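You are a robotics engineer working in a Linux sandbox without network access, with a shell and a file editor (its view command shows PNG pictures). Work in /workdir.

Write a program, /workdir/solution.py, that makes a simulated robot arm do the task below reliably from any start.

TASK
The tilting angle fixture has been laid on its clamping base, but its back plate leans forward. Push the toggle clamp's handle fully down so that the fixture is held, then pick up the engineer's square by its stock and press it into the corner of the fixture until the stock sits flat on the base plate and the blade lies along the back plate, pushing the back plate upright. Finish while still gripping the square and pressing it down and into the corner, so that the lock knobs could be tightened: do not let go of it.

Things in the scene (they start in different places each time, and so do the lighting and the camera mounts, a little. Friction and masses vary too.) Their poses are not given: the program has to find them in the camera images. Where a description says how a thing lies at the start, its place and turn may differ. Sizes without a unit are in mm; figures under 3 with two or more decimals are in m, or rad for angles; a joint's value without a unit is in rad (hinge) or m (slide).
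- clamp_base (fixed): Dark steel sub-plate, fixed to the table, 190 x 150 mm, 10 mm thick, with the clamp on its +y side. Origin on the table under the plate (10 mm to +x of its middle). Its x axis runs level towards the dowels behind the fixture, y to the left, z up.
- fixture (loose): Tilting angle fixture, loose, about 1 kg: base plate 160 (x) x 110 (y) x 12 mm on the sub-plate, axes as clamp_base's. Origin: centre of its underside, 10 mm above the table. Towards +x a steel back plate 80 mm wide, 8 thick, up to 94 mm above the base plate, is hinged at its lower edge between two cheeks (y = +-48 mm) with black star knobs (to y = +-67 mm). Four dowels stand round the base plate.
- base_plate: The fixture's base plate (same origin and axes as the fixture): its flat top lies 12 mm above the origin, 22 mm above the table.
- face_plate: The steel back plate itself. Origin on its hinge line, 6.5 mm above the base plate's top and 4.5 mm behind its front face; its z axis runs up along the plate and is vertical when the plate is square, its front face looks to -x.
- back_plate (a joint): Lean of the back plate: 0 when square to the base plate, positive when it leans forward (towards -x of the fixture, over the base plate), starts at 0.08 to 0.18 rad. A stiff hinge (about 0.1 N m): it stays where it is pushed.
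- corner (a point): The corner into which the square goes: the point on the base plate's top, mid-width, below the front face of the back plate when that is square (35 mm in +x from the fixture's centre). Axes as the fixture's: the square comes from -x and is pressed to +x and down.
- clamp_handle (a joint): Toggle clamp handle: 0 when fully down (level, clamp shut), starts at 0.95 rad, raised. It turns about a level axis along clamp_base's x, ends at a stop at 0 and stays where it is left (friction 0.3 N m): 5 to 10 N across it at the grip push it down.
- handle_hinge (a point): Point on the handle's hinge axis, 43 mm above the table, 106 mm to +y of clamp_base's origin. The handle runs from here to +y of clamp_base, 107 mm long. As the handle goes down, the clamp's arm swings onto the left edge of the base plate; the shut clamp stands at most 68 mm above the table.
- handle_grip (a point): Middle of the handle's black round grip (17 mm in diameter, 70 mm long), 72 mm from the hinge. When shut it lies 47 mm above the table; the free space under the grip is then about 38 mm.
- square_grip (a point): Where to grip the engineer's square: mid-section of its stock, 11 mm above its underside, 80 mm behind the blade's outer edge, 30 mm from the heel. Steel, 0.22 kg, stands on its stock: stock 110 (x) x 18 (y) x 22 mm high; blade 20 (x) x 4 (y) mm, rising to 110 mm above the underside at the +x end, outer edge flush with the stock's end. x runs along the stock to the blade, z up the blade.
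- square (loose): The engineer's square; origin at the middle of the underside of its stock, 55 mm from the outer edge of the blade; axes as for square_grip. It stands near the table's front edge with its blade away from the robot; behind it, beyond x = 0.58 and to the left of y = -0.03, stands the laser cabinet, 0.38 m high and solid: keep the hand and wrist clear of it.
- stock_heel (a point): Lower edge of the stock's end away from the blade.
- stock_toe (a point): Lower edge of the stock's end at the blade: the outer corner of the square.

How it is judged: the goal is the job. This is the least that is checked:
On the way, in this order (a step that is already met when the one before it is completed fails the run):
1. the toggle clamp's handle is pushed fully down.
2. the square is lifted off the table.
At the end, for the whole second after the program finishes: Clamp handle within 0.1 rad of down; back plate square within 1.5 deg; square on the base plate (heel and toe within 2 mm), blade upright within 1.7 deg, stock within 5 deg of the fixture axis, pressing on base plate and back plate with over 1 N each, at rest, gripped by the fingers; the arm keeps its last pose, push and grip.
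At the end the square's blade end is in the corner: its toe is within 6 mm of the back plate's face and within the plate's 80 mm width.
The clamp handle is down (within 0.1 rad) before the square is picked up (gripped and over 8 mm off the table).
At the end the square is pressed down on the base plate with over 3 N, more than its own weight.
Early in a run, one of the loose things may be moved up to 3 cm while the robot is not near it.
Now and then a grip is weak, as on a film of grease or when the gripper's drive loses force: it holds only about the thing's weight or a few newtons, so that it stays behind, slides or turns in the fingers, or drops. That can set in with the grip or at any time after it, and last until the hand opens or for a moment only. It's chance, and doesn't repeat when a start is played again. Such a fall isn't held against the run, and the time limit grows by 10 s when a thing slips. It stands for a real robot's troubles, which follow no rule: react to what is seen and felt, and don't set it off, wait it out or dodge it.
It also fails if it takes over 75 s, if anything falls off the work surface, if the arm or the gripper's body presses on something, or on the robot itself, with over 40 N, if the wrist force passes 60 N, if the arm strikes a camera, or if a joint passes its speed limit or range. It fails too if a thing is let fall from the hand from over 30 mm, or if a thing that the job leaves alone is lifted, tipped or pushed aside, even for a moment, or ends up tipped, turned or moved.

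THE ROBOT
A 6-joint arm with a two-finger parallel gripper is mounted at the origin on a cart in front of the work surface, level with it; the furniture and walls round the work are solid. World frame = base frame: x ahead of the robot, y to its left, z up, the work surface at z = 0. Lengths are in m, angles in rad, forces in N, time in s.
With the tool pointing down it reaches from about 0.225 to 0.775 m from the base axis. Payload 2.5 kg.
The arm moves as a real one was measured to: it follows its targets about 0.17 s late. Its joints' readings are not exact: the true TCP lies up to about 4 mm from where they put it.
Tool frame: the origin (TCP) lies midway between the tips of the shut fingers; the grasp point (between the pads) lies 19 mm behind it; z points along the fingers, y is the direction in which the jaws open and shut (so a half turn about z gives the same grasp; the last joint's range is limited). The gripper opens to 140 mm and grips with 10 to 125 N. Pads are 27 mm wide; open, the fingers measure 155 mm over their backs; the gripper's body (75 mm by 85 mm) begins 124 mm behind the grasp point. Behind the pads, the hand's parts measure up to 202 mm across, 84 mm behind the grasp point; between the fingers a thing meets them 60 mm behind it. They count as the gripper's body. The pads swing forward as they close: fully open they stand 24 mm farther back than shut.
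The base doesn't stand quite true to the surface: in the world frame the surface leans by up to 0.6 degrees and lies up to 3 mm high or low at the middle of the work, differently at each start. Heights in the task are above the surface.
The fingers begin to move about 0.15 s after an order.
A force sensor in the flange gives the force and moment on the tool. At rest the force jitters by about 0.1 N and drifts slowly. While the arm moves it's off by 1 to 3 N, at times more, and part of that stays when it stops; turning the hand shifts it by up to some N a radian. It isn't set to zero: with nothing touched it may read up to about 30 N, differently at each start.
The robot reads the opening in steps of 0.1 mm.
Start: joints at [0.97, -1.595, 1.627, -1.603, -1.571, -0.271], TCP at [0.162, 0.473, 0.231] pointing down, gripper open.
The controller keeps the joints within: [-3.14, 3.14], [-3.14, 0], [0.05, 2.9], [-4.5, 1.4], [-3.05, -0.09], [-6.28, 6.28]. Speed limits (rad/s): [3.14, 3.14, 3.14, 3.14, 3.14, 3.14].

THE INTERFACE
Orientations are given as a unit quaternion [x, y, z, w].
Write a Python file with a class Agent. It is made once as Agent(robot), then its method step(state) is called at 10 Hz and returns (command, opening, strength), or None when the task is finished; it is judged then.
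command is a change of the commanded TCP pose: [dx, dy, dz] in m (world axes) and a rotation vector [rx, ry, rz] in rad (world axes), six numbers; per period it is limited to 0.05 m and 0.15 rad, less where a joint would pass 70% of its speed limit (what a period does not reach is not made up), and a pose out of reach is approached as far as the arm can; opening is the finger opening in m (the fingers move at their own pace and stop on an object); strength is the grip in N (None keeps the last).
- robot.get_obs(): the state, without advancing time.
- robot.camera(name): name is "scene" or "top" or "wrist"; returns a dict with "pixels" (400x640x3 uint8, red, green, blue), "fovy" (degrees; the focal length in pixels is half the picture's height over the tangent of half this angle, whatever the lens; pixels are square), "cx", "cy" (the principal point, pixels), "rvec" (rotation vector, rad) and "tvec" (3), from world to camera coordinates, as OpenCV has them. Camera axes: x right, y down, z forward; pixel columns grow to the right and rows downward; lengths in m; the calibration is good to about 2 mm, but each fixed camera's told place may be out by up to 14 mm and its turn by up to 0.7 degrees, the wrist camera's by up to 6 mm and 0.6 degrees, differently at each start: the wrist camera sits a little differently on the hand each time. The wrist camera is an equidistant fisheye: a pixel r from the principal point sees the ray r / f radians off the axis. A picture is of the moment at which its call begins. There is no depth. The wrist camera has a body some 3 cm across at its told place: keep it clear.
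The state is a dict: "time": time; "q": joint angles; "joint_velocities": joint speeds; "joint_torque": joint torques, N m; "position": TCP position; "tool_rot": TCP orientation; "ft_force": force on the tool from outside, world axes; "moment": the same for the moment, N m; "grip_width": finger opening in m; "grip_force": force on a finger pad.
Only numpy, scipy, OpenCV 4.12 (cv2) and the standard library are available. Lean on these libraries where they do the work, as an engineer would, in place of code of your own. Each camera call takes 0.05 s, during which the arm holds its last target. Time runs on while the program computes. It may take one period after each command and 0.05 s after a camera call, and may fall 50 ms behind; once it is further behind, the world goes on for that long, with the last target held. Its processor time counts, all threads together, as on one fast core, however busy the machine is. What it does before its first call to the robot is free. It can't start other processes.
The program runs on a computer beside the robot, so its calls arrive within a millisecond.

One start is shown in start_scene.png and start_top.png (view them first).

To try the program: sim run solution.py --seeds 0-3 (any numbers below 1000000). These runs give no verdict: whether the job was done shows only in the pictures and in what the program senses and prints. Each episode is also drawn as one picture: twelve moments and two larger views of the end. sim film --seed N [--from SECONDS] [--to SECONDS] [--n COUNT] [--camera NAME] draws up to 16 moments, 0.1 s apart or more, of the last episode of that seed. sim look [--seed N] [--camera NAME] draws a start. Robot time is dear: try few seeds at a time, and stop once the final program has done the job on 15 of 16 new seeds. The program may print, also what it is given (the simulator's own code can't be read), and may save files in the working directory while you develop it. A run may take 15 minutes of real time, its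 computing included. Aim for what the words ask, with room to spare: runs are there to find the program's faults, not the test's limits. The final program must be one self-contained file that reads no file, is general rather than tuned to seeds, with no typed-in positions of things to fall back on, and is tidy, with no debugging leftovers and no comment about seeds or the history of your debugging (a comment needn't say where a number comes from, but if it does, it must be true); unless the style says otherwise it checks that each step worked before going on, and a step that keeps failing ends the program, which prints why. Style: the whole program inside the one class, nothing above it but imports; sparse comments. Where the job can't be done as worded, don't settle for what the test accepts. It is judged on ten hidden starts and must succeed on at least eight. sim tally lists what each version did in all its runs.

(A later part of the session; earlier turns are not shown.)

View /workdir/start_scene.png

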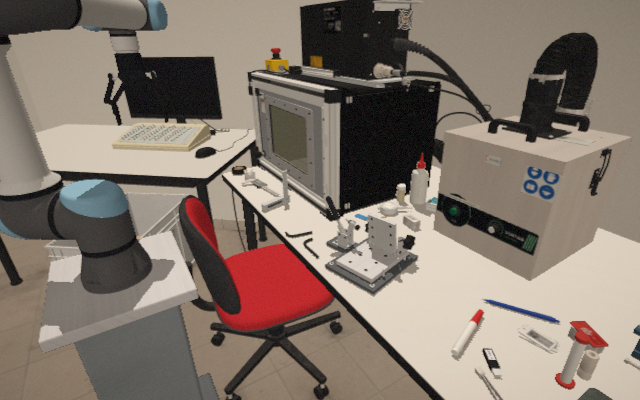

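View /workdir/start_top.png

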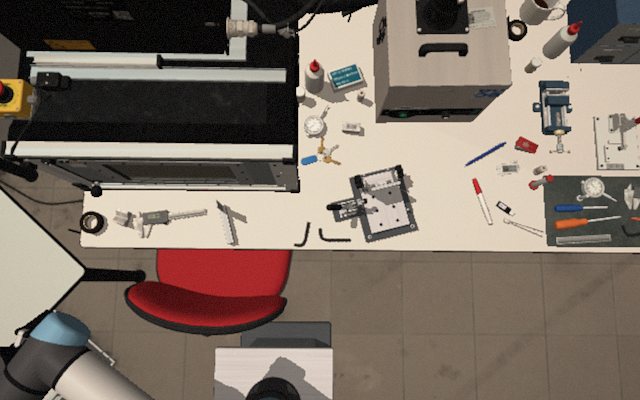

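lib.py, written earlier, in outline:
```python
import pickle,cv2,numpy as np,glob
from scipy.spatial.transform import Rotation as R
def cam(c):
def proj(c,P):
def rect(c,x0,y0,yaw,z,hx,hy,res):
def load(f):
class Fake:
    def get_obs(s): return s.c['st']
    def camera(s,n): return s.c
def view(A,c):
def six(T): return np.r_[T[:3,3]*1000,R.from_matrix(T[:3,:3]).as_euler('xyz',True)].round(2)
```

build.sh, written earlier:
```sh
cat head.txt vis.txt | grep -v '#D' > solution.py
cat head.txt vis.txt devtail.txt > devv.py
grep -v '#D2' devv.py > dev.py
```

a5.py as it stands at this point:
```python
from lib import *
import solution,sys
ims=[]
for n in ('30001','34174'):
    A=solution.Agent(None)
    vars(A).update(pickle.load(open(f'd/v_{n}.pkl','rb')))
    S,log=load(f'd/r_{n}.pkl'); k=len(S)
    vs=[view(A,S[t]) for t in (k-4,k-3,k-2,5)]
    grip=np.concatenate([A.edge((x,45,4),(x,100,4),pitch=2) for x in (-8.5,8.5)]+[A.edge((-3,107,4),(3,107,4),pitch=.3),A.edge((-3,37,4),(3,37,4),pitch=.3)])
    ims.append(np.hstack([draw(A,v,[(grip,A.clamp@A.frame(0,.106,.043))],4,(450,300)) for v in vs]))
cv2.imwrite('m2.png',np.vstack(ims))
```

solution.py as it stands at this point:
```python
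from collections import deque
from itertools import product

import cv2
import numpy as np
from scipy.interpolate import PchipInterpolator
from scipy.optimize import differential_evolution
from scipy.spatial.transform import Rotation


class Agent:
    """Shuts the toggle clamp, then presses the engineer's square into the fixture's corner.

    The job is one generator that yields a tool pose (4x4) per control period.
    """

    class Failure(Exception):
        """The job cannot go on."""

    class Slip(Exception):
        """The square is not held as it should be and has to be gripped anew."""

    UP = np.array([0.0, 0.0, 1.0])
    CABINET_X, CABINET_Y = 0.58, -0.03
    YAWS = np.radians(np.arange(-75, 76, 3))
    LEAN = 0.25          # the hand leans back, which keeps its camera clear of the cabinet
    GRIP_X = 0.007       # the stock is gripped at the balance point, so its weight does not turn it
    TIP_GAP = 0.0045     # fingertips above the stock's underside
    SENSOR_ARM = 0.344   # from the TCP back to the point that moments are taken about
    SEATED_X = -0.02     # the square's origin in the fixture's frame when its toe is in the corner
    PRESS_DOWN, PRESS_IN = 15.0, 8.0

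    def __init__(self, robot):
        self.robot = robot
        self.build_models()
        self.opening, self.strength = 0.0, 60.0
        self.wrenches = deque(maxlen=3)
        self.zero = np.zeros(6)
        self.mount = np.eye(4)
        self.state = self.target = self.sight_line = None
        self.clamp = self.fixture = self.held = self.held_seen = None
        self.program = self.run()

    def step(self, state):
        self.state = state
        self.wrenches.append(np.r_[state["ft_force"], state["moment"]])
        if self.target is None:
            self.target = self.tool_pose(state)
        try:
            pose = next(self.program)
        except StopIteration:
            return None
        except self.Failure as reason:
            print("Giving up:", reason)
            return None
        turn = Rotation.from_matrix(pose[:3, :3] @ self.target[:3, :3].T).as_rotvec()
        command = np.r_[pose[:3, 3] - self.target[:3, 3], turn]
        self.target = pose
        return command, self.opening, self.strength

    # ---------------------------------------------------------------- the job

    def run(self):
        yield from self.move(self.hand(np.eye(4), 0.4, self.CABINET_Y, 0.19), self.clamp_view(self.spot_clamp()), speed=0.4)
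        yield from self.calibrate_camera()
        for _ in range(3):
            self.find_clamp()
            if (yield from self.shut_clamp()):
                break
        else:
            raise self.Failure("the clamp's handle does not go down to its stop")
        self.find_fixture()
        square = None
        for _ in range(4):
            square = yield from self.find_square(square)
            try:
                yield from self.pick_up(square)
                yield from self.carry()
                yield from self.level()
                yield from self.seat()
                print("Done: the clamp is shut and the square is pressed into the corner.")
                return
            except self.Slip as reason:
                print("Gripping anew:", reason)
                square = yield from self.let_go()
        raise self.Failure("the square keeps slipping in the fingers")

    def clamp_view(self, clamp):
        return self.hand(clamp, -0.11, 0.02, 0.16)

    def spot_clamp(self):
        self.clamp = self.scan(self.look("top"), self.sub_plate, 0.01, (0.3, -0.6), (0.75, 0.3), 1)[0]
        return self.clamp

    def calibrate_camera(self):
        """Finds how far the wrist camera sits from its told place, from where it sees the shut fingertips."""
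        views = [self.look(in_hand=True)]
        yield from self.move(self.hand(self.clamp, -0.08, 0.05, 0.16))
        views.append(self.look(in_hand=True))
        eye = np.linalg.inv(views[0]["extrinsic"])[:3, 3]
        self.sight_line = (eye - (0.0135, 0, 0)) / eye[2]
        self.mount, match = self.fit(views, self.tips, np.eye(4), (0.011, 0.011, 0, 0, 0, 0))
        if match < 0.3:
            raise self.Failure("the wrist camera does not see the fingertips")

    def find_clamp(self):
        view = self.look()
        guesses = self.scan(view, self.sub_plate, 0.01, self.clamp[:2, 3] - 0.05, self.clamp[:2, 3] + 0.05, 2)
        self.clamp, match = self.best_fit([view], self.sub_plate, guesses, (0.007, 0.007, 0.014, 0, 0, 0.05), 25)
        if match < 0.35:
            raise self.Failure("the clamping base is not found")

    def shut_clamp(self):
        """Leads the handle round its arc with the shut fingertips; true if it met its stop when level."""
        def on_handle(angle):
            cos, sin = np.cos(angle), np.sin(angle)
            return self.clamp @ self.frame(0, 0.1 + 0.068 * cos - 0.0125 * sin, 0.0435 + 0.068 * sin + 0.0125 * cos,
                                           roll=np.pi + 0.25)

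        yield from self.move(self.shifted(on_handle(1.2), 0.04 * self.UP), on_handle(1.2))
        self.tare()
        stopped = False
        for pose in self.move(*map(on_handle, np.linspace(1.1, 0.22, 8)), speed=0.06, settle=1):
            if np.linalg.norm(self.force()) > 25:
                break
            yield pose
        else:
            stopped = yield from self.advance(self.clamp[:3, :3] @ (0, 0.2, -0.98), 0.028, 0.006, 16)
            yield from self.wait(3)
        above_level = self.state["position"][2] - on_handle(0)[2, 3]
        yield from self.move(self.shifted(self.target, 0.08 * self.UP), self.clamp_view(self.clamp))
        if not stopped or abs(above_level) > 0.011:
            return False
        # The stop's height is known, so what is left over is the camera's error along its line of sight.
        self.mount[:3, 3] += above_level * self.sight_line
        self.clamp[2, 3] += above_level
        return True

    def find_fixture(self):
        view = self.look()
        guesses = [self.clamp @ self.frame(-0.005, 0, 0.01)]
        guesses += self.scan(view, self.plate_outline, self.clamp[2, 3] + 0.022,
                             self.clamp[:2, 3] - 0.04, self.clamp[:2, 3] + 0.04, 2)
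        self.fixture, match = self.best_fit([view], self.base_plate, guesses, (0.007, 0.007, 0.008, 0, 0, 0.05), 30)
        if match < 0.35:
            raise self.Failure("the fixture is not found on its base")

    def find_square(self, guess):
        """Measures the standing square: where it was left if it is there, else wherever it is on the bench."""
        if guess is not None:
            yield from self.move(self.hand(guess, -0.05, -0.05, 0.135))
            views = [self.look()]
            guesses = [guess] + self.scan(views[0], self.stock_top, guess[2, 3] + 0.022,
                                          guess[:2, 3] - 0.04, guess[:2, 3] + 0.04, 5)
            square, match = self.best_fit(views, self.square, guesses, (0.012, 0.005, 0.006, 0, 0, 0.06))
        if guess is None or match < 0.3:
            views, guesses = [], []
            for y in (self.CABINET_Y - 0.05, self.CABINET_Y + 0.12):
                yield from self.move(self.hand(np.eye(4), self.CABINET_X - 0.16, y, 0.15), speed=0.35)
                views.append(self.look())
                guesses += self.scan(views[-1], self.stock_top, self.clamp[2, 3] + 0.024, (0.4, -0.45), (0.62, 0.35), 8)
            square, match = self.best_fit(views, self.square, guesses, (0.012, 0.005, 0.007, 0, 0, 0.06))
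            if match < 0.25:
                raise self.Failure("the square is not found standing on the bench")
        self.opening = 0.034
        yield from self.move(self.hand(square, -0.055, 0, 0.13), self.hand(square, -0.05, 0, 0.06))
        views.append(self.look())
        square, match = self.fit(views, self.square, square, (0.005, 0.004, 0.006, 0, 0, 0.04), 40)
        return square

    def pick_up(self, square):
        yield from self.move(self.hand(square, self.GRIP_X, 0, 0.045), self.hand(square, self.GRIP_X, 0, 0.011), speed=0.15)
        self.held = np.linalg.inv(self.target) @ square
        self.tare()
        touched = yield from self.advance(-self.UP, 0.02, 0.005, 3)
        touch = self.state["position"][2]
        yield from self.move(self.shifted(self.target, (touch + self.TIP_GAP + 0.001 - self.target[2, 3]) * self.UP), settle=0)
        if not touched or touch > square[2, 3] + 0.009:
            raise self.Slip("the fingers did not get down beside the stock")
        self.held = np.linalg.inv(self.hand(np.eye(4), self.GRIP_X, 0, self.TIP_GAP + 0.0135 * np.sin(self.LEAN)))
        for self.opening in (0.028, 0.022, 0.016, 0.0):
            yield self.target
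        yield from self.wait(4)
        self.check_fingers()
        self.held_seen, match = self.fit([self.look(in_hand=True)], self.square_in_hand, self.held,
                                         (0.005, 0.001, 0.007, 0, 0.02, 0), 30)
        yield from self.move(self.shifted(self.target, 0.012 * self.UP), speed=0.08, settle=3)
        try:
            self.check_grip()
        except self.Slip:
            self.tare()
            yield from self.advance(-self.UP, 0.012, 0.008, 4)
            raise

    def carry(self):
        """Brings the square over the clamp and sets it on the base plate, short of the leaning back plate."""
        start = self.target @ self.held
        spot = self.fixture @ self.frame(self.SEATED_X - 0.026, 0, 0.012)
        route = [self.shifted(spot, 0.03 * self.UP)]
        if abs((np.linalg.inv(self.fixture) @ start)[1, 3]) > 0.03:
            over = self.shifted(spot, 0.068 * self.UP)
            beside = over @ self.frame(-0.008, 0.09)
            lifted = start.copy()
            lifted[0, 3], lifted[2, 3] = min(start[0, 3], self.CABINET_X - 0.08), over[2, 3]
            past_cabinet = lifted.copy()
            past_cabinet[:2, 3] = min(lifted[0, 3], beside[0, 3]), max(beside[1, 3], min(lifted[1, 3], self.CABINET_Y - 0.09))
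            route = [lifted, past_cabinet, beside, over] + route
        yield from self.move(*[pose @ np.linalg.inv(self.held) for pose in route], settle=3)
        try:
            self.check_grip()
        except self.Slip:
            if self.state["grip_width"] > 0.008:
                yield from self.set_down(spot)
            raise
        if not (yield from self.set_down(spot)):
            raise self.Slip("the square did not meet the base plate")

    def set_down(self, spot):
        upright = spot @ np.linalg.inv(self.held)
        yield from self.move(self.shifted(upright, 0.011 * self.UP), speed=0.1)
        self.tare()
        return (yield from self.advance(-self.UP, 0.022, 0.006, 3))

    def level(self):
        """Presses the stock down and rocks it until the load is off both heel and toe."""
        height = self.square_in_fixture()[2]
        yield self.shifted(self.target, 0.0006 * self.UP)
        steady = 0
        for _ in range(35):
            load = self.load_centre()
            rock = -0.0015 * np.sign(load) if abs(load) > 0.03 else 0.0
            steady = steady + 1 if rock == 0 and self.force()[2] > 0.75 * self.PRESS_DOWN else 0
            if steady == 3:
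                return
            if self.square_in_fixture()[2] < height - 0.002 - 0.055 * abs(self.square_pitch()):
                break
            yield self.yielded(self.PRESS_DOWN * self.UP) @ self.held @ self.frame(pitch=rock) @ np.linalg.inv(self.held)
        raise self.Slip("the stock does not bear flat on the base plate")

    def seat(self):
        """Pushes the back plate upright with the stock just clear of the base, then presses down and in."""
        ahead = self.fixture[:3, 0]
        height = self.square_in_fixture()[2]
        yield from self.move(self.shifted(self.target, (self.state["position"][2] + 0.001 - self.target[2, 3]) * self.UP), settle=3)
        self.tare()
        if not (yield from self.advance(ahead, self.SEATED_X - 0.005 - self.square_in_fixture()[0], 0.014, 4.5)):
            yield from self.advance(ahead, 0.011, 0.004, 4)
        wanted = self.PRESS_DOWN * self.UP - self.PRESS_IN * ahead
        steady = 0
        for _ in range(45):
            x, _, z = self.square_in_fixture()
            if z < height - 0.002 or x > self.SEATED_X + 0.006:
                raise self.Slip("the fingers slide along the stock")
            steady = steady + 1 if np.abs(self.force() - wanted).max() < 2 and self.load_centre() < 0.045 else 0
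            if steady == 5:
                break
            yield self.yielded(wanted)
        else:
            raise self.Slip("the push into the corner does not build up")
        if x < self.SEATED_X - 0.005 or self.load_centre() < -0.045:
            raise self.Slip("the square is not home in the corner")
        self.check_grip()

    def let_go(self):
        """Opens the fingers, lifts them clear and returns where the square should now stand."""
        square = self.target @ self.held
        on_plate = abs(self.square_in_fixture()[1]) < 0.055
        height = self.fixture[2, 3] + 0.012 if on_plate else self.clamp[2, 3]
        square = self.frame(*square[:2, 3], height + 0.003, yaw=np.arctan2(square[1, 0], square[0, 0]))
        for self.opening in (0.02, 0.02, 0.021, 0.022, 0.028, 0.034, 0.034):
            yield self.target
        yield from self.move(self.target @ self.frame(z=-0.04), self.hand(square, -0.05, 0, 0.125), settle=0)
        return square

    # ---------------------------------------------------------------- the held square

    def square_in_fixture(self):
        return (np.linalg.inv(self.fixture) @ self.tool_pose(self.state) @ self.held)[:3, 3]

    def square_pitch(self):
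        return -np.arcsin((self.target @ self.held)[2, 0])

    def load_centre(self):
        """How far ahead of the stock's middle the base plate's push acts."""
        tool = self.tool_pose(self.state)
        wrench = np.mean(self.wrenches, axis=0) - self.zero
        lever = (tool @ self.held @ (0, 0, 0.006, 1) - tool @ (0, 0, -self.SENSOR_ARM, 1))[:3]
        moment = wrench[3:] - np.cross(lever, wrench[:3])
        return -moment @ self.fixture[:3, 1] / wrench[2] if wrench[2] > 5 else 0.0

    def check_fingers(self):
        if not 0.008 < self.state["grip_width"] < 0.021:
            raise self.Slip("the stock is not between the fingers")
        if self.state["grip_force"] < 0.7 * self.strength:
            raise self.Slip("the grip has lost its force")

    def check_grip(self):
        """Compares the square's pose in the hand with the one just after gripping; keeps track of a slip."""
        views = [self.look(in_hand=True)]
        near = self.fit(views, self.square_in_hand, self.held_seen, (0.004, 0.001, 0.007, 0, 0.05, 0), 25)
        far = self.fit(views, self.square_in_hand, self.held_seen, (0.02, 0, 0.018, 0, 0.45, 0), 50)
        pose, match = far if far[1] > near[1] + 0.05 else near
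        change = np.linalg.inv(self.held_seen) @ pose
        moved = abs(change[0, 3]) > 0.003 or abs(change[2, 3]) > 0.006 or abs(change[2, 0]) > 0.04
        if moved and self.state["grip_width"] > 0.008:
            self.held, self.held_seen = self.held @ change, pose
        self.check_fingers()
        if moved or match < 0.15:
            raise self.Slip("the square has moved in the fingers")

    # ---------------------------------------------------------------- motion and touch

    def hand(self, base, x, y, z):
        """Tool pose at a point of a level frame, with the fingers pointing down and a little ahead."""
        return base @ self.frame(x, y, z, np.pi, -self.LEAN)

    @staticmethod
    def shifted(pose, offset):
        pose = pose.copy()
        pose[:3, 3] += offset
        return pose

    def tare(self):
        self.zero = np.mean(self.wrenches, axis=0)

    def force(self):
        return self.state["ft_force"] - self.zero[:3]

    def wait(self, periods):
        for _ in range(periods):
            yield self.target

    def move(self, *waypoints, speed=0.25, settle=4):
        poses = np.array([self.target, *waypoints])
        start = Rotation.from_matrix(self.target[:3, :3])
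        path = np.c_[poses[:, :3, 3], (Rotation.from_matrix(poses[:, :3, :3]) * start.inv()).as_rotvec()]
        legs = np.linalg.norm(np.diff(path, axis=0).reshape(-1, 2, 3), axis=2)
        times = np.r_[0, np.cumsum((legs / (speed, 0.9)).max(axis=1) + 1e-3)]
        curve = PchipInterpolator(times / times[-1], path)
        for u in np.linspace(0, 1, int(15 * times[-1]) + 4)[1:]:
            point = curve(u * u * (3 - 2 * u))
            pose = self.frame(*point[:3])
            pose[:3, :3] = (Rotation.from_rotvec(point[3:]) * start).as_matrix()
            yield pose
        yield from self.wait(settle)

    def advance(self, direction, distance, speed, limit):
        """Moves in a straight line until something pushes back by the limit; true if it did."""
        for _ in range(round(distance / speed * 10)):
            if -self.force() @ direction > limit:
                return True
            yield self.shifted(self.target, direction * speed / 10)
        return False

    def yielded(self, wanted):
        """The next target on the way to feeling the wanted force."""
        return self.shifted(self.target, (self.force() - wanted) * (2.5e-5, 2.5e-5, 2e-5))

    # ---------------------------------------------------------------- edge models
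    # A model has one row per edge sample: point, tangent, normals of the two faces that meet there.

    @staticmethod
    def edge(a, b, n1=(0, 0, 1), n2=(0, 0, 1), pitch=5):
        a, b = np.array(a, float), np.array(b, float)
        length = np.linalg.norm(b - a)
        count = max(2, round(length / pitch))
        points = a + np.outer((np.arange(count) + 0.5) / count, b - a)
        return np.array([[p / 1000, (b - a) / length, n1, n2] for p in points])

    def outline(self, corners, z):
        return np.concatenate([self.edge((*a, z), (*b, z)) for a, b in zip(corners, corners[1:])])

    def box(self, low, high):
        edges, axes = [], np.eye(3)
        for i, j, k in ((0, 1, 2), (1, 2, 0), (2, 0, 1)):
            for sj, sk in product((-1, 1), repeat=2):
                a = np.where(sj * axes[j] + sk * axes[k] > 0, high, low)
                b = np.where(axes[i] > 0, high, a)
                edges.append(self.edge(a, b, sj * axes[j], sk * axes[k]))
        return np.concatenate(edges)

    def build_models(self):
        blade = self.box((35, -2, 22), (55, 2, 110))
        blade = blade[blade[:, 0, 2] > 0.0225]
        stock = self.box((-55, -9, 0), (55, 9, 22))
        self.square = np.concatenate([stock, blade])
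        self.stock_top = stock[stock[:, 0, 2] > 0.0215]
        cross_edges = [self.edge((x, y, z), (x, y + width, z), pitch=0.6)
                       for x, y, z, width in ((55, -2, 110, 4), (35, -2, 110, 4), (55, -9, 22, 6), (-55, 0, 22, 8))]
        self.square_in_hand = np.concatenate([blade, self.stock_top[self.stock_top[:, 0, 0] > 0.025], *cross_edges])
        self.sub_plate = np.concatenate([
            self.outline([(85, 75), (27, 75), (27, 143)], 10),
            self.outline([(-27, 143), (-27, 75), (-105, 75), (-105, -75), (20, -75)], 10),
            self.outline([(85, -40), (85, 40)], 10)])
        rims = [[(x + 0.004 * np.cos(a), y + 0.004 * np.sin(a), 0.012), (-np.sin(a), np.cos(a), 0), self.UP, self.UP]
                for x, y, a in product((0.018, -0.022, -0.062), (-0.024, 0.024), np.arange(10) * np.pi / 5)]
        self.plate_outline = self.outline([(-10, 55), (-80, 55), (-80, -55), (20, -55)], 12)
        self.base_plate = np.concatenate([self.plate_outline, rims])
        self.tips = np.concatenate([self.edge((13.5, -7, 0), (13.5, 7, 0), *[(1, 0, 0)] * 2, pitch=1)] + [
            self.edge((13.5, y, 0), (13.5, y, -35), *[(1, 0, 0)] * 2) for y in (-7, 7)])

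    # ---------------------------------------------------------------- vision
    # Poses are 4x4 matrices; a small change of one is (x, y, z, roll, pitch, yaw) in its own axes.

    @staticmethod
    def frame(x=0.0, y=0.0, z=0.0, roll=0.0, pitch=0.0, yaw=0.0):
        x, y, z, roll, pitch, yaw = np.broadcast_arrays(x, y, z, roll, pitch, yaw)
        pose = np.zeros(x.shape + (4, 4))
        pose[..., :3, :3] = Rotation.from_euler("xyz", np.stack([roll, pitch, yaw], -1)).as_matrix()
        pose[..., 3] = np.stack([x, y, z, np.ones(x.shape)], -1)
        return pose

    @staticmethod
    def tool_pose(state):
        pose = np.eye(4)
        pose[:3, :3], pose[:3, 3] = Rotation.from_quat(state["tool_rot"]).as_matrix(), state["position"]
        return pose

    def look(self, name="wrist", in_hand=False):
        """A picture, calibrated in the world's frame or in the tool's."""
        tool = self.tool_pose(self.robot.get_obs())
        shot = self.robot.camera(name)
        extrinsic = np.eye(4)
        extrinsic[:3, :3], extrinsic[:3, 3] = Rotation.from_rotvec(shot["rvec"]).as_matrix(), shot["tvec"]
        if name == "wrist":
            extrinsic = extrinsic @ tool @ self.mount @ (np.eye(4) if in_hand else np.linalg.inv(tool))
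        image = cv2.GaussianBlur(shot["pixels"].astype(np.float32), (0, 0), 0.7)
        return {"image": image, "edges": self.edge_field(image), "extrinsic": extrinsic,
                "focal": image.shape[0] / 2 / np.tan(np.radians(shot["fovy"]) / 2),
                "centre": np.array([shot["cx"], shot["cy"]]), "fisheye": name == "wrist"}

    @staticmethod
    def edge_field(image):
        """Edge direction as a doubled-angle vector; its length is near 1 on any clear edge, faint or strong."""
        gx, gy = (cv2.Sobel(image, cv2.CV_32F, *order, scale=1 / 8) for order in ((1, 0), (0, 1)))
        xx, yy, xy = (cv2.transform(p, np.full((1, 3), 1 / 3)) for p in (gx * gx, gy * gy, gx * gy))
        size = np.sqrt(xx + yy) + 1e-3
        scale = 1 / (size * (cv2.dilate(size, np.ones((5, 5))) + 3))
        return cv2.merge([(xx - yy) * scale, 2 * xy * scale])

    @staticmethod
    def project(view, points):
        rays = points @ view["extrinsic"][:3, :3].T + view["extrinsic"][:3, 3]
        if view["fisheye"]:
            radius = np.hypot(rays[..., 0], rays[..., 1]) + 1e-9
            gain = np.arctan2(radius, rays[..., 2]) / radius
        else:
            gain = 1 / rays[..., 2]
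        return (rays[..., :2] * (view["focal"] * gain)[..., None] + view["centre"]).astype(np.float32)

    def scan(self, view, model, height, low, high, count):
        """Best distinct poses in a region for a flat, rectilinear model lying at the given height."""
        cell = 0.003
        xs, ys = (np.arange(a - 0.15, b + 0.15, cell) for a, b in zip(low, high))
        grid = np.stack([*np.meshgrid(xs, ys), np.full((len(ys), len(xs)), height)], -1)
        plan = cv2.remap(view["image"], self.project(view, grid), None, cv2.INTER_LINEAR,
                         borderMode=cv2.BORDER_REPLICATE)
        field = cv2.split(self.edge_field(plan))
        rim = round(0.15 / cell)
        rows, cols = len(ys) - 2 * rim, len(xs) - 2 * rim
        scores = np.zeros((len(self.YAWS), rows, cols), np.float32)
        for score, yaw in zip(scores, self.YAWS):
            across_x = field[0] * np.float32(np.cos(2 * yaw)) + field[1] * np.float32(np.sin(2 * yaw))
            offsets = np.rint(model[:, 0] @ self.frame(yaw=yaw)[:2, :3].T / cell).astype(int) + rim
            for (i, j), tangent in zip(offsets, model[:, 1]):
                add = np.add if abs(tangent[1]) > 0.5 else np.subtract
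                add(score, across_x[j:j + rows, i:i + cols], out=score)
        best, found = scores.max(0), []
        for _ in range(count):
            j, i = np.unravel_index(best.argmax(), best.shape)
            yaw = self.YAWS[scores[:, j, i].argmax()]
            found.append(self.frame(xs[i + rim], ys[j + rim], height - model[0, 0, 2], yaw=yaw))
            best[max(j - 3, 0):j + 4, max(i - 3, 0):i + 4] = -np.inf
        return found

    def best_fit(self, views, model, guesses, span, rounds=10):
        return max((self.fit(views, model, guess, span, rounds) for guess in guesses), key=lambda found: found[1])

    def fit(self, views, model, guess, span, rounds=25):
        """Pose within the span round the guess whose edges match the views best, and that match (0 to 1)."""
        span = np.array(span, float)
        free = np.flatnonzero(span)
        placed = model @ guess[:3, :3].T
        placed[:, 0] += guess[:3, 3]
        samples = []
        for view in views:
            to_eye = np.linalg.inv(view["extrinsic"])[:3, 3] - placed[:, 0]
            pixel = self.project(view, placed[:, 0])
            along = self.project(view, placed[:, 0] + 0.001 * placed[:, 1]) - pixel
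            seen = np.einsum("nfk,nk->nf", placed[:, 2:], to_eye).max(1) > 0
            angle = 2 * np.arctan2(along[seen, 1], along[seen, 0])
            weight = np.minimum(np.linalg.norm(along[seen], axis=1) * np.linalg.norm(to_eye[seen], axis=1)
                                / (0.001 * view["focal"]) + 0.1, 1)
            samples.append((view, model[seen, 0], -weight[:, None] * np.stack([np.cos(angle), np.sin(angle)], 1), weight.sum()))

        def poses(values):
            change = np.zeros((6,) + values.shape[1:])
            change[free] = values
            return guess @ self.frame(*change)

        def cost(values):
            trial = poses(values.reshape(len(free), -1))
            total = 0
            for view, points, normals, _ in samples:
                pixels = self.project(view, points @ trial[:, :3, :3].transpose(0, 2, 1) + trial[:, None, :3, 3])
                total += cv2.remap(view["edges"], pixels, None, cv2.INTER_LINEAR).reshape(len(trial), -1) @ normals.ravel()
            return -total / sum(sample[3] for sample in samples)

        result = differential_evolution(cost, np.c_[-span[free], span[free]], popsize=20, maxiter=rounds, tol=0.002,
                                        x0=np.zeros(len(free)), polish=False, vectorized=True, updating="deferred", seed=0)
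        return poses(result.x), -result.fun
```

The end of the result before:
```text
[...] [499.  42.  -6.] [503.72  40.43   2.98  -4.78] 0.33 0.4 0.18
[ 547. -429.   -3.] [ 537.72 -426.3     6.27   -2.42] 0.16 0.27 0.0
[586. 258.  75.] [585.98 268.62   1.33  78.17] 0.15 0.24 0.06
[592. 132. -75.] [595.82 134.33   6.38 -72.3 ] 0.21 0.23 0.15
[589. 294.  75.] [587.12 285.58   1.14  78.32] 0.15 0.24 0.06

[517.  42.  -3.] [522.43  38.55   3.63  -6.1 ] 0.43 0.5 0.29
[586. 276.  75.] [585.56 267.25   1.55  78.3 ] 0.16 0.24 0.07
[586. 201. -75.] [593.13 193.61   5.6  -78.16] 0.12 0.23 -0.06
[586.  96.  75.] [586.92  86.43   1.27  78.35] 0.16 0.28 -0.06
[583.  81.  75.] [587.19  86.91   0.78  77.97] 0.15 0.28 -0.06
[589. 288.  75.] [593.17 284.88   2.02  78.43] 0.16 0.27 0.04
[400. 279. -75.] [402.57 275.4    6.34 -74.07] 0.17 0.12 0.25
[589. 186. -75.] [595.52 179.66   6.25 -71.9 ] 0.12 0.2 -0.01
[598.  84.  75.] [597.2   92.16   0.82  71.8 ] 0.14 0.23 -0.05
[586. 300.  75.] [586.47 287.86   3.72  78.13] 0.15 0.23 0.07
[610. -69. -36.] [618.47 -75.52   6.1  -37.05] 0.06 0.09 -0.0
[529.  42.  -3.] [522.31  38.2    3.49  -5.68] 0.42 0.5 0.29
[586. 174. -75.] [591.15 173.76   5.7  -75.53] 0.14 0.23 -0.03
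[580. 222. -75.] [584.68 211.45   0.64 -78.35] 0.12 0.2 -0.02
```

```bash
cd /workdir; python3 - <<'E'
s=open('head.txt').read()
def rep(a,b):
    global s
    assert s.count(a)==1,(s.count(a),a); s=s.replace(a,b)
def between(a,b,new):
    global s
    i=s.index(a); j=s.index(b,i); s=s[:i]+new+s[j:]
between("        square = None\n","    def clamp_view",'''        square = None
        for _ in range(6):
            if square is None:
                square = yield from self.find_square()
            try:
                yield from self.pick_up(square)
                yield from self.carry(square)
                yield from self.level()
                yield from self.seat()
                print("Done: the clamp is shut and the square is pressed into the corner.")
                return
            except self.Slip as reason:
                print("Gripping anew:", reason)
                square = yield from self.let_go()
        raise self.Failure("the square keeps slipping in the fingers")

''')
between("    def find_square","    def set_down",'''    def find_square(self):
        """Searches the bench for the standing square, measures it from close by and straddles its stock."""
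        stops = [self.hand(np.eye(4), self.CABINET_X - 0.16, self.CABINET_Y + y, 0.15) for y in (-0.06, 0.12)]
        views = [self.look()]
        for stop in stops:
            yield from self.move(stop, speed=0.35)
            views.append(self.look())
            square, match = self.search_square(views)
            self.note('survey',self.six(square),match)#D
            if match > 0.33:
                break
        if match < 0.22:
            raise self.Failure("the square is not found standing on the bench or the fixture")
        self.opening = self.STRADDLE
        yield from self.move(self.hand(square, -0.055, 0, 0.135), self.hand(square, -0.05, 0, 0.06))
        views = [views[-1], self.look()]
        square, match = self.fit(views, self.square, square, (0.006, 0.005, 0.002, 0, 0, 0.04), 40)
        self.note('square',self.six(square),match,self.square_match(views,square))#D
        yield from self.move(self.hand(square, self.GRIP_X, 0, 0.045), self.hand(square, self.GRIP_X, 0, 0.02), settle=0)
        return square

    def search_square(self, views):
        """Best standing pose in the last two views. Many things look like a stock, so the blade must show too."""
        views, guesses = views[-2:], []
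        for view in views:
            guesses += self.scan(view, self.stock_top, self.clamp[2, 3] + 0.022, (0.4, -0.4), (0.6, 0.35), 14)
            centre = (self.fixture @ (-0.04, 0, 0, 1))[:2]
            guesses += self.scan(view, self.stock_top, self.fixture[2, 3] + 0.034, centre - 0.05, centre + 0.05, 4)
        poses = [self.fit(views, self.square, guess, (0.012, 0.005, 0.002, 0, 0, 0.06), 7)[0] for guess in guesses]
        return max(((pose, self.square_match(views, pose)) for pose in poses), key=lambda found: found[1])

    def square_match(self, views, pose):
        return np.sqrt(np.prod([max(self.matcher(views, part, pose)(pose[None])[0], 0) for part in (self.stock, self.blade)]))

    def pick_up(self, square):
        """Feels for the surface with the fingertips, grips just above it and tries the grip with a short lift."""
        yield from self.move(self.hand(square, self.GRIP_X, 0, 0.011), speed=0.1)
        self.held_seen = None
        self.tare()
        touched = yield from self.advance(-self.UP, 0.02, 0.005, 3)
        touch = self.state["position"][2]
        self.note('touch',touched,touch-square[2,3])#D
        yield from self.rise_to(touch + self.TIP_GAP + 0.001, settle=0)
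        if not touched or touch > square[2, 3] + 0.009:
            raise self.Slip("the fingers did not get down beside the stock")
        for self.opening in (0.028, 0.022, 0.016, 0.0):
            yield self.target
        yield from self.wait(4)
        self.held = np.linalg.inv(self.hand(np.eye(4), self.GRIP_X, 0, self.TIP_GAP + 0.0135 * np.sin(self.LEAN)))
        self.held_seen, match = self.fit([self.look(in_hand=True)], self.square_in_hand, self.held,
                                         (0.008, 0.001, 0.004, 0, 0.01, 0), 30)
        self.note('grip',self.state['grip_width'],self.state['grip_force'],self.six(np.linalg.inv(self.held)@self.held_seen),match)#D
        self.held = self.held @ self.frame(x=(np.linalg.inv(self.held) @ self.held_seen)[0, 3])
        self.check_fingers()
        yield from self.move(self.shifted(self.target, 0.012 * self.UP), speed=0.08, settle=3)
        try:
            self.check_grip(0.004)
        except self.Slip:
            self.tare()
            yield from self.advance(-self.UP, 0.012, 0.01, 4)
            raise

    def carry(self, origin):
        """Brings the square over the clamp and sets it on the base plate, short of the leaning back plate."""
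        start = self.target @ self.held
        spot = self.fixture @ self.frame(self.SEATED_X - 0.026, 0, 0.012)
        route = [self.shifted(spot, 0.025 * self.UP)]
        if abs(self.square_in_fixture()[1]) > 0.03:
            over = self.shifted(spot, 0.068 * self.UP)
            beside = over @ self.frame(-0.008, 0.09)
            lifted = start.copy()
            lifted[0, 3], lifted[2, 3] = min(start[0, 3], self.CABINET_X - 0.08), over[2, 3]
            past_cabinet = lifted.copy()
            past_cabinet[0, 3] = min(lifted[0, 3], beside[0, 3])
            past_cabinet[1, 3] = max(beside[1, 3], min(lifted[1, 3], self.CABINET_Y - 0.09))
            route = [lifted, past_cabinet, beside, over] + route
        try:
            for pose in self.move(*[place @ np.linalg.inv(self.held) for place in route], speed=0.32, settle=3):
                if abs(self.target[1, 3] - start[1, 3]) < 0.025 and self.grip_is_weak():
                    spot = origin
                    raise self.Slip("the grip has lost its force")
                yield pose
            self.check_grip(0.007)
        except self.Slip:
            if self.state["grip_width"] > 0.008:
                yield from self.set_down(spot)
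            raise
        if not (yield from self.set_down(spot)):
            raise self.Slip("the square did not meet the base plate")

''')
rep("        yield from self.move(self.shifted(self.target, (self.state[\"position\"][2] + 0.001 - self.target[2, 3]) * self.UP), settle=3)\n",
    "        yield from self.rise_to(self.state[\"position\"][2] + 0.001, settle=3)\n")
rep("for _ in range(35):","for _ in range(50):")
rep('''not home in the corner")
        self.check_grip()
''','''not home in the corner")
        self.check_fingers()
''')
between("    def let_go","    # ---------------------------------------------------------------- the held",'''    def let_go(self):
        """Opens the fingers. Returns the pose of the square standing between them, or None if it is not there."""
        in_hand = self.held_seen is not None and self.state["grip_width"] > 0.008 and self.track_square(0.003)[1] > 0.2
        for self.opening in (0.02, 0.02, 0.022, 0.028, self.STRADDLE, self.STRADDLE):
            yield self.target
        if in_hand:
            square = self.tool_pose(self.state) @ self.held
            on_plate = abs(self.square_in_fixture()[1]) < 0.055
            height = self.fixture[2, 3] + 0.012 if on_plate else self.clamp[2, 3]
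            return self.frame(*square[:2, 3], height, yaw=np.arctan2(square[1, 0], square[0, 0]))
        yield from self.move(self.target @ self.frame(z=-0.13), self.clamp_view(self.clamp))
        return None

''')
between("    def check_fingers","    # ---------------------------------------------------------------- motion",'''    def grip_is_weak(self):
        return self.state["grip_force"] < 0.7 * self.strength

    def check_fingers(self):
        if not 0.008 < self.state["grip_width"] < 0.021:
            raise self.Slip("the stock is not between the fingers")
        if self.grip_is_weak():
            raise self.Slip("the grip has lost its force")

    def track_square(self, tolerance):
        """Follows the square in the hand with the wrist camera: whether it has moved, and the match."""
        views = [self.look(in_hand=True)]
        near = self.fit(views, self.square_in_hand, self.held_seen, (0.004, 0.001, 0.008, 0, 0.05, 0), 25)
        far = self.fit(views, self.square_in_hand, self.held_seen, (0.02, 0, 0.018, 0, 0.45, 0), 50)
        pose, match = far if far[1] > near[1] + 0.05 else near
        change = np.linalg.inv(self.held_seen) @ pose
        self.note('check',self.six(change),match,far[1],self.state['grip_width'],self.state['grip_force'])#D
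        moved = max(2 * abs(change[0, 3]), abs(change[2, 3]), 0.12 * abs(change[2, 0])) > tolerance
        if moved:
            self.held, self.held_seen = self.held @ change, pose
        return moved, match

    def check_grip(self, tolerance):
        moved, match = self.track_square(tolerance)
        self.check_fingers()
        if moved or match < 0.15:
            raise self.Slip("the square has moved in the fingers")

''')
rep('''    def advance(self''','''    def rise_to(self, height, settle):
        yield from self.move(self.shifted(self.target, (height - self.target[2, 3]) * self.UP), settle=settle)

    def advance(self''')
rep("    SENSOR_ARM","    STRADDLE = 0.036     # opening that takes in the stock and spares the things next to it\n    SENSOR_ARM")
open('head.txt','w').write(s)

s=open('vis.txt').read()
between("        blade = self.box","        cross_edges",'''        blade = self.box((35, -2, 22), (55, 2, 110))
        self.blade = blade[blade[:, 0, 2] > 0.0225]
        self.stock = self.box((-55, -9, 0), (55, 9, 22))
        self.square = np.concatenate([self.stock, self.blade])
        sides = [self.edge((-55, y, 22), (55, y, 22)) for y in (-9, 9)]
        ends = [self.edge((x, -7, 22), (x, 7, 22), pitch=1.5) for x in (-55, 55)]
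        self.stock_top = np.concatenate(sides + ends)
''')
rep("np.concatenate([blade, self.stock_top[self.stock_top[:, 0, 0] > 0.025], *cross_edges])","np.concatenate([self.blade, *cross_edges, *(side[side[:, 0, 0] > 0.025] for side in sides)])")
rep("best[max(j - 3, 0):j + 4, max(i - 3, 0):i + 4]","best[max(j - 4, 0):j + 5, max(i - 4, 0):i + 5]")
i=s.index("    def best_fit")
s=s[:i]+'''    def matcher(self, views, model, pose):
        """A function that rates poses near this one by how well the model's visible edges match the views (0 to 1)."""
        placed = model @ pose[:3, :3].T
        placed[:, 0] += pose[:3, 3]
        samples, total_weight = [], 0
        for view in views:
            to_eye = np.linalg.inv(view["extrinsic"])[:3, 3] - placed[:, 0]
            seen = np.einsum("nfk,nk->nf", placed[:, 2:], to_eye).max(1) > 0
            points, tangents = placed[seen, 0], placed[seen, 1]
            along = self.project(view, points + 0.001 * tangents) - self.project(view, points)
            angle = 2 * np.arctan2(along[:, 1], along[:, 0])
            foreshortening = np.linalg.norm(np.cross(tangents, to_eye[seen]), axis=1) / np.linalg.norm(to_eye[seen], axis=1)
            weight = np.minimum(foreshortening + 0.1, 1)
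            samples.append((view, model[seen, 0], -(weight * [np.cos(angle), np.sin(angle)]).T.ravel()))
            total_weight += weight.sum()

        def rate(poses):
            total = 0
            for view, points, expected in samples:
                pixels = self.project(view, points @ poses[:, :3, :3].transpose(0, 2, 1) + poses[:, None, :3, 3])
                total += cv2.remap(view["edges"], pixels, None, cv2.INTER_LINEAR).reshape(len(poses), -1) @ expected
            return total / total_weight

        return rate

    def fit(self, views, model, guess, span, rounds=25):
        """The best matching pose within the span round the guess, and its match."""
        span = np.array(span, float)
        free = np.flatnonzero(span)
        rate = self.matcher(views, model, guess)

        def poses(values):
            change = np.zeros((6,) + values.shape[1:])
            change[free] = values
            return guess @ self.frame(*change)

        result = differential_evolution(lambda values: -rate(poses(values)), np.c_[-span[free], span[free]],
                                        x0=np.zeros(len(free)), popsize=20, maxiter=rounds, tol=0.002, seed=0,
                                        polish=False, vectorized=True, updating="deferred")
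        return poses(result.x), -result.fun

    def best_fit(self, views, model, guesses, span, rounds):
        return max((self.fit(views, model, guess, span, rounds) for guess in guesses), key=lambda found: found[1])
'''
open('vis.txt','w').write(s)
E
sh build.sh
cat > a7.py <<'E'
from lib import *
import solution,sys,time
for n in sys.argv[1:]:
    A=solution.Agent(None)
    vars(A).update({k:v for k,v in pickle.load(open(f'd/v_{n}.pkl','rb')).items() if k in('mount','clamp','fixture')})
    S,log=load(f'd/r_{n}.pkl'); print(n)
    vs=[view(A,S[t]) for t in (4,5,6)]
    for k in (2,3):
        t=time.process_time();p,m=A.search_square(vs[:k]);print(six(p),round(m,2),round(time.process_time()-t,2))
E
python3 a7.py 20737 34174 30001 66161 8140
```

```text
20737
[513.29   7.64   0.51   0.     0.   -18.09] 0.43 0.68
[509.77   8.38   0.25   0.     0.   -18.56] 0.43 0.73
34174
[523.75  39.26   3.12   0.     0.    -6.65] 0.44 0.78
[522.72  38.11   3.32   0.     0.    -5.83] 0.38 0.77
30001
[468.82  45.24  -0.01   0.     0.    14.87] 0.48 0.77
[465.57  41.89  -0.09   0.     0.    14.11] 0.37 0.76
66161
[516.06  64.69  -0.07   0.     0.    27.17] 0.54 0.71
[515.47  64.48  -0.95   0.     0.    26.5 ] 0.42 0.69
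8140
[513.18  44.53  -2.19   0.     0.    36.85] 0.5 0.77
[513.42  44.36  -2.86   0.     0.    36.74] 0.45 0.76
```

```bash
cd /workdir; sed -i 's/square, (0.006, 0.005, 0.002, 0, 0, 0.04), 40)/square, (0.008, 0.007, 0.002, 0, 0, 0.04), 50)/' head.txt
python3 - <<'E'
s=open('audit.txt').read()
s=s.replace("        vs=[]\n","        yield from s.move(s.target@s.frame(z=-.12),settle=0)\n        vs=[]\n")
s+='''        s.opening=0.0
        top=s.clamp@s.frame(0,.178,.066,np.pi)
        yield from s.move(s.shifted(top,.05*s.UP),top); s.tare()
        yield from s.advance(-s.UP,.025,.004,1.5); z0=s.state['position'][2]
        yield from s.advance(-s.UP,.015,.003,25)
        s.note('AUDIT handle first touch',z0-s.clamp[2,3],'hard stop',s.state['position'][2]-s.clamp[2,3],s.force())
        yield from s.move(top)
'''
open('audit.txt','w').write(s)
E
sh build.sh; cat dev.py audit.txt > aud.py; sim run aud.py --seeds 7-8
```

```text
seed 7: ran (50.75 s, 0.85 s of it while the program computed)
  peaks (forces smoothed over 0.04 s; joint_speed as a share of its limit): {'wrist_N': 29.27, 'joint_speed': 0.39}
  printed:
    5.0 mount [-0.0012 -0.001   0.    ] 0.5359
    5.0 clamp [ 594.1 -297.3   -0.3    0.     0.    24.4] 0.7051
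    11.7 handle True 0.0003 [-4.2838  3.0809 26.8712]
    13.9 fixture [ 589.7 -299.5    9.7    0.     0.    24.5] 0.8565 [-4.9 -0.2  9.6  0.   0.   0.1]
    15.7 survey [474.6  82.6   0.6   0.    0.   26.4] 0.6331
    18.4 square [474.7  82.7   0.9   0.    0.   26.1] 0.565 0.5309
    21.5 touch True 0.0045
    22.6 grip 0.0146 60.9356 [-0.1  0.7  1.1  0.  -0.4 -0. ] 0.4658
    23.5 check [-0.   0.   0.2  0.   0.   0. ] 0.4615 0.4629 0.0145 60.3975
    26.6 check [ 0.3  0.2 -2.4  0.  -0.  -0. ] 0.4044 0.3999 0.0145 60.3823
    29.3 down True 0.0016
    30.2 level 8 0.0079 -0.0002 [-46.2   0.3  12.4  -0.    0.   -0. ]
    35.8 seated [-8.3691 -2.6347 13.5877] 0.0314 0.001 0.0003
    Done: the clamp is shut and the square is pressed into the corner.
    36.8 after 1 s [-8.0476 -3.3213 14.0387] 0.0332
    36.8 check [-0.6  0.1 -1.1  0.   0.4 -0. ] 0.3601 0.36 0.0146 61.885
    43.2 AUDIT fixture [ 0.5  0.2  1.3  0.7 -1.   0.1] plate [ 0.  -0.1 -0.1 -0.   0.8 -0. ] 0.4416 square [-20.1   1.   12.6  -0.    0.5   0.4] 0.5013 handle [ -0.2 105.   43.    3.2   0.   -0. ] 0.8118
    48.7 AUDIT handle first touch 0.0571 hard stop 0.0559 [-9.6996  5.6109 26.5712]
    dump 37479
seed 8: ran (50.78 s, 0.88 s of it while the program computed)
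  peaks (forces smoothed over 0.04 s; joint_speed as a share of its limit): {'wrist_N': 30.83, 'joint_speed': 0.48}
  printed:
    5.0 mount [-0.0019 -0.0013  0.    ] 0.6584
    5.0 clamp [ 566.4 -301.3   -1.     0.     0.    13.8] 0.7307
    11.8 handle True 0.0 [-7.4393  4.6117 24.7013]
    14.0 fixture [ 562.3 -302.7    9.7    0.     0.    13.7] 0.8726 [-4.3 -0.3 10.8  0.   0.  -0.1]
    15.7 survey [513.3   8.9  -1.4   0.    0.  -20.7] 0.402
    18.3 square [510.3   8.6  -1.3   0.    0.  -18.4] 0.4825 0.48
    21.5 touch True 0.0036
    22.6 grip 0.0146 60.724 [-0.5  0.3 -1.7  0.   0.1  0. ] 0.3504
    23.5 check [-0.2 -0.   1.6  0.   0.  -0. ] 0.4323 0.4321 0.0146 60.2439
    26.6 check [-0.7  0.1  1.  -0.   0.3  0. ] 0.4351 0.4319 0.0146 60.2445
    29.4 down True 0.0014
    30.2 level 7 0.0036 -0.0001 [-46.2   0.1  12.2   0.   -0.4   0. ]
    35.7 seated [-8.3189 -1.5001 13.9429] 0.019 0.0011 0.0
    Done: the clamp is shut and the square is pressed into the corner.
    36.7 after 1 s [-8.3504 -1.6252 14.3299] 0.0148
    36.7 check [-0.9  0.3 -0.1  0.   0.7 -0. ] 0.3752 0.3668 0.0146 61.7028
    43.1 AUDIT fixture [ 0.8  0.6 -0.  -0.2 -0.3 -0.2] plate [-0.  -1.1  1.8  0.  -0.2  0. ] 0.3243 square [-20.3  -0.4  13.1   0.    1.3  -0.4] 0.4476 handle [  0.8 105.1  43.    3.4   0.    0. ] 0.6586
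    48.7 AUDIT handle first touch 0.0567 hard stop 0.0555 [-9.8688  5.6758 28.3498]
    dump 20737
seed 7 drawn, picture: /workdir/pics/film_13_7.png
seed 8 drawn, picture: /workdir/pics/film_13_8.png
2 run
```

```bash
cd /workdir; python3 - <<'E'
s=open('head.txt').read()
s=s.replace("(0.008, 0.007, 0.002, 0, 0, 0.04), 50)","(0.008, 0.007, 0.002, 0, 0, 0.08), 60)")
open('head.txt','w').write(s)
E
sh build.sh
cat > inj.txt <<'E'


_B3=Agent
class Agent(_B3):
    _on=False; _n=0
    def step(s,st):
        if s._on and st['grip_width']>0.012: st=dict(st,grip_force=60.0)
        r=super().step(st)
        if r is None: return r
        w=s._log[-1]['where']
        if s._on and s.opening>0.019: s._on=False; s.note('INJ off')
        if PLAN and not s._on and w.startswith(PLAN[0][0]) and (PLAN[0][0]!='pick_up/move' or s.opening==0):
            s._n+=1
            if s._n>=PLAN[0][1]: s._on=True; s._n=0; s._op=PLAN[0][2]; s._dur=PLAN[0][3]; s.note('INJ on',PLAN.pop(0))
        if s._on:
            s._dur-=1
            if s._dur<0: s._on=False; s.note('INJ over')
            else: return r[0],s._op,r[2]
        return r
    def find_fixture(s):
        super().find_fixture(); s.fixture=s.fixture@s.frame(-.046,0,0)@s.frame(pitch=TILT)@s.frame(.046,0,0)
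E
mk(){ (cat dev.py; echo "PLAN=$2; TILT=$3"; cat inj.txt) > $1; }
mk i1.py "[('pick_up/move',1,.0179,999),('level',1,.0179,999)]" 0
mk i2.py "[('seat/advance',8,.0179,999)]" 0.0
mk i3.py "[]" 0.025
mk i4.py "[('carry',17,.022,6)]" 0
sim run i1.py --seeds 9; sim run i2.py --seeds 10; sim run i3.py --seeds 11; sim run i4.py --seeds 12
```

```text
seed 9: ran (50.81 s, 0.66 s of it while the program computed)
  peaks (forces smoothed over 0.04 s; joint_speed as a share of its limit): {'wrist_N': 29.39, 'joint_speed': 0.5}
  printed:
    5.0 mount [0.0003 0.0029 0.    ] 0.7131
    5.0 clamp [ 557.1 -338.9    0.8    0.     0.    12.5] 0.6272
    12.1 handle True -0.0021 [-8.0122  5.1496 27.9301]
    14.3 fixture [ 553.1 -339.8    8.7    0.     0.    12.4] 0.8656 [-4.  -0.  10.   0.   0.  -0.1]
    16.1 survey [547.3 -90.3  -0.4   0.    0.  -13.8] 0.4555
    18.3 square [545.2 -89.7  -1.8   0.    0.  -14.8] 0.4466 0.4581
    21.6 touch True 0.0036
    22.7 grip 0.0146 60.7459 [-0.3  0.5 -0.6  0.  -0.3 -0. ] 0.4289
    22.7 INJ on ('pick_up/move', 1, 0.0179, 999)
    23.5 check [-2.   0.  -6.6 -0.   4.9 -0. ] 0.4441 0.4441 0.0179 60.0
    Gripping anew: the square has moved in the fingers
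    24.0 check [ 1.5  0.  -2.4  0.  -4.9  0. ] 0.4064 0.4064 0.0179 60.0
    24.0 INJ off
    27.0 touch True 0.0034
    28.1 grip 0.0145 60.78 [ 0.4  0.5 -0.6  0.  -0.4  0. ] 0.4678
    29.0 check [0. 0. 0. 0. 0. 0.] 0.4763 0.4766 0.0145 60.3207
    31.6 check [-0.9  0.4 -4.2  0.   0.8 -0. ] 0.6136 0.5895 0.0145 60.2525
    34.1 down True 0.0031
    34.1 INJ on ('level', 1, 0.0179, 999)
    Gripping anew: the stock does not bear flat on the base plate
    35.6 check [-0.1  0.   0.   0.  -0.2 -0. ] 0.5481 0.5496 0.0179 60.0
    35.6 INJ off
    38.3 touch True 0.005
    39.4 grip 0.0145 60.9911 [ 0.2  0.5 -1.1  0.  -0.5 -0. ] 0.584
    40.3 check [-0.9  0.2 -2.5 -0.   0.7  0. ] 0.6592 0.6536 0.0145 60.4962
    40.9 check [-0.9  0.2 -2.3  0.   0.6  0. ] 0.651 0.6441 0.0145 60.4967
    43.4 down True 0.0029
    44.2 level 7 -0.0058 -0.0001 [-46.2   0.2  13.8   0.    0.    0. ]
    49.5 seated [-8.7839 -0.6607 13.6623] 0.0292 -0.0004 -0.0001
    Done: the clamp is shut and the square is pressed into the corner.
    dump 46757
seed 9 drawn, picture: /workdir/pics/film_14_9.png
1 run
seed 10: ran (51.03 s, 0.63 s of it while the program computed)
  peaks (forces smoothed over 0.04 s; joint_speed as a share of its limit): {'wrist_N': 22.25, 'joint_speed': 0.5}
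  printed:
    5.2 mount [-0.0027 -0.0036  0.    ] 0.5996
    5.2 clamp [ 600.3 -345.9   -4.4    0.     0.    22.1] 0.7013
    11.1 handle True 0.005 [-3.3246 -2.7796 22.1739]
    13.2 fixture [ 596.4 -349.    10.5    0.     0.    22. ] 0.8534 [-4.7 -1.4  9.9  0.   0.  -0.1]
    15.3 survey [502.6 -58.7   2.5   0.    0.   -7.4] 0.4635
    17.3 square [500.7 -62.    4.5   0.    0.   -7.5] 0.4746 0.4707
    21.1 touch True 0.0004
    22.2 grip 0.0145 61.0935 [ 1.4 -0.1 -3.8  0.   0.2  0. ] 0.3664
    23.1 check [-0.3 -0.2  2.5  0.  -0.  -0. ] 0.4135 0.4111 0.0145 60.5232
    25.8 check [-0.4 -0.1  2.5  0.   0.  -0. ] 0.3807 0.3765 0.0145 60.5153
    28.5 down True 0.0018
    29.3 level 7 0.0102 -0.0001 [-46.1   0.3  12.6  -0.    0.    0. ]
    30.6 INJ on ('seat/advance', 8, 0.0179, 999)
    Gripping anew: the fingers slide along the stock
    34.8 check [-4.  -0.3  6.1  0.   0.1  0. ] 0.3776 0.2938 0.0179 60.0
    34.8 INJ off
    37.8 touch True 0.0035
    38.9 grip 0.0145 60.9214 [-0.6 -0.3 -0.9  0.   0.6  0. ] 0.3395
    39.8 check [ 0.3 -0.2  2.4 -0.  -0.3  0. ] 0.3807 0.3781 0.0145 60.3807
    40.5 check [ 0.8 -0.1  0.   0.  -0.7 -0. ] 0.3789 0.3807 0.0145 60.3813
    43.2 down True 0.0016
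    44.2 level 9 -0.0108 -0.0002 [-46.1   0.2  12.3  -0.    0.    0. ]
    49.7 seated [-8.0743 -2.5136 13.61  ] 0.0271 -0.0006 -0.0
    Done: the clamp is shut and the square is pressed into the corner.
    dump 65122
seed 10 drawn, picture: /workdir/pics/film_15_10.png
1 run
seed 11: ran (43.71 s, 0.71 s of it while the program computed)
  peaks (forces smoothed over 0.04 s; joint_speed as a share of its limit): {'wrist_N': 22.95, 'joint_speed': 0.57}
  printed:
    5.2 mount [-0.0042  0.0027  0.    ] 0.6826
    5.2 clamp [ 545.7 -406.    -5.4    0.     0.     2.4] 0.6889
    11.6 handle True 0.0026 [-3.7321  0.3568 22.8812]
    13.8 fixture [ 541.5 -406.1    6.6    0.     0.     1.8] 0.8308 [-4.3  0.1  9.5  0.   0.  -0.6]
    15.8 survey [470.9  60.5  -4.7   0.    0.  -39.3] 0.4705
    18.7 square [469.3  59.8  -2.7   0.    0.  -40.3] 0.5165 0.5037
    22.3 touch True 0.0015
    23.4 grip 0.0167 23.0389 [-1.5  0.6 -1.2  0.   0.1  0. ] 0.485
    Gripping anew: the grip has lost its force
    23.4 check [ 0.  0. -0. -0.  0. -0.] 0.4996 0.4997 0.0167 23.0389
    26.9 touch True 0.0016
    28.0 grip 0.0146 60.6844 [ 0.2  0.5 -0.8  0.   0.1 -0. ] 0.4871
    28.9 check [ 0.9  0.2 -2.1  0.  -0.3  0. ] 0.4518 0.4408 0.0146 60.1827
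    32.5 check [ 0.6  0.1 -0.6  0.  -0.4  0. ] 0.4793 0.4767 0.0146 60.1805
    34.8 down True 0.0042
    37.4 level 25 0.0132 -0.0015 [-46.5   0.5  13.3  -0.   -1.4  -0. ]
    42.4 seated [-8.2729  0.5219 14.275 ] 0.0342 -0.0001 0.0009
    Done: the clamp is shut and the square is pressed into the corner.
    dump 98937
seed 11 drawn, picture: /workdir/pics/film_16_11.png
1 run
seed 12: ran (76.58 s, 1.88 s of it while the program computed)
  peaks (forces smoothed over 0.04 s; joint_speed as a share of its limit): {'wrist_N': 25.18, 'joint_speed': 0.37}
  printed:
    5.0 mount [ 0.0003 -0.0008  0.    ] 0.6024
    5.0 clamp [ 556.6 -368.1    4.4    0.     0.     7.9] 0.7074
    12.3 handle True -0.0033 [-5.1156  4.9808 24.4581]
    14.6 fixture [ 551.9 -369.6   12.1    0.     0.     7.8] 0.8453 [-4.9 -0.9 11.   0.   0.  -0.1]
    16.6 survey [480.4  21.1   2.9   0.    0.   12.8] 0.5438
    18.9 square [477.7  20.2   1.7   0.    0.   11.8] 0.4471 0.4563
    22.7 touch True 0.0011
    23.8 grip 0.0146 60.5829 [ 0.8 -0.2 -0.2  0.  -0.5  0. ] 0.4426
    24.6 check [ 0.3 -0.1  1.   0.  -0.2  0. ] 0.4478 0.4468 0.0146 60.0308
    26.3 INJ on ('carry', 17, 0.022, 6)
    26.9 INJ over
    27.7 check [  5.5   0.  -11.9   0.   10.5   0. ] 0.2531 0.2531 0.0 0.0
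    Gripping anew: the stock is not between the fingers
    31.9 survey [ 453.3 -254.     1.1    0.     0.     6.3] 0.1916
    33.9 survey [ 443.2 -255.2    2.6    0.     0.     5.6] 0.2237
    37.8 square [ 442.9 -255.8    3.6    0.     0.     5.9] 0.2714 0.2238
    41.7 touch True 0.0006
    42.8 grip 0.0197 57.6365 [ 7.4  1.  -3.9  0.  -0.3  0. ] 0.2455
    43.7 check [11.4  0.   0.8 -0.  -4.8 -0. ] 0.4178 0.4178 0.0196 56.2666
    Gripping anew: the square has moved in the fingers
    43.9 check [-0.5  0.4 -2.4 -0.   0.4 -0. ] 0.3801 0.4029 0.0179 67.3066
    47.3 touch True 0.0034
    48.4 grip 0.0196 57.652 [ 1.5  0.4 -0.4  0.   0.   0. ] 0.3688
    49.2 check [ 1.  -1.   0.6 -0.  -1.9 -0. ] 0.4188 0.4506 0.0195 56.4003
    Gripping anew: the square has moved in the fingers
    50.5 check [-12.    0.   12.6  -0.    6.5  -0. ] 0.4764 0.4764 0.0195 56.6737
    53.6 touch True 0.0034
    54.7 grip 0.0196 57.5931 [ 1.2 -0.6  0.9  0.   0.5  0. ] 0.2739
    55.6 check [-2.3  0.8  3.3 -0.   2.9  0. ] 0.3744 0.3636 0.0195 56.3713
    Gripping anew: the square has moved in the fingers
    56.8 check [ 0.8  0.9  5.1 -0.  -1.6  0. ] 0.3715 0.3411 0.0195 56.6229
    59.9 touch True 0.0034
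    61.0 grip 0.0196 57.6532 [ 1.4 -1.  -0.1  0.   0.5  0. ] 0.2994
    61.8 check [-0.9  0.6 -1.3  0.   1.8  0. ] 0.3937 0.3965 0.0195 56.3872
    63.7 check [  7.1   0.  -12.9   0.    0.9   0. ] 0.3984 0.3984 0.0195 56.3981
    68.2 down False -0.0106
    Gripping anew: the square has moved in the fingers
    68.2 check [-1.3 -0.1 -5.6 -0.  -1.5  0. ] 0.3466 0.3902 0.0195 56.4036
    71.4 touch True 0.0036
    72.5 grip 0.0184 58.6365 [ 5.5 -0.9  2.3  0.  -0.4 -0. ] 0.1894
    73.3 check [-17.5  -0.   13.9  -0.   20.6  -0. ] 0.4364 0.4364 0.0184 58.5782
    Gripping anew: the square has moved in the fingers
    74.6 check [-0.7 -0.4  2.  -0.   1.9  0. ] 0.3352 0.2674 0.0184 58.5796
    Giving up: the square keeps slipping in the fingers
    dump 25788
seed 12 drawn, picture: /workdir/pics/film_17_12.png
1 run
```

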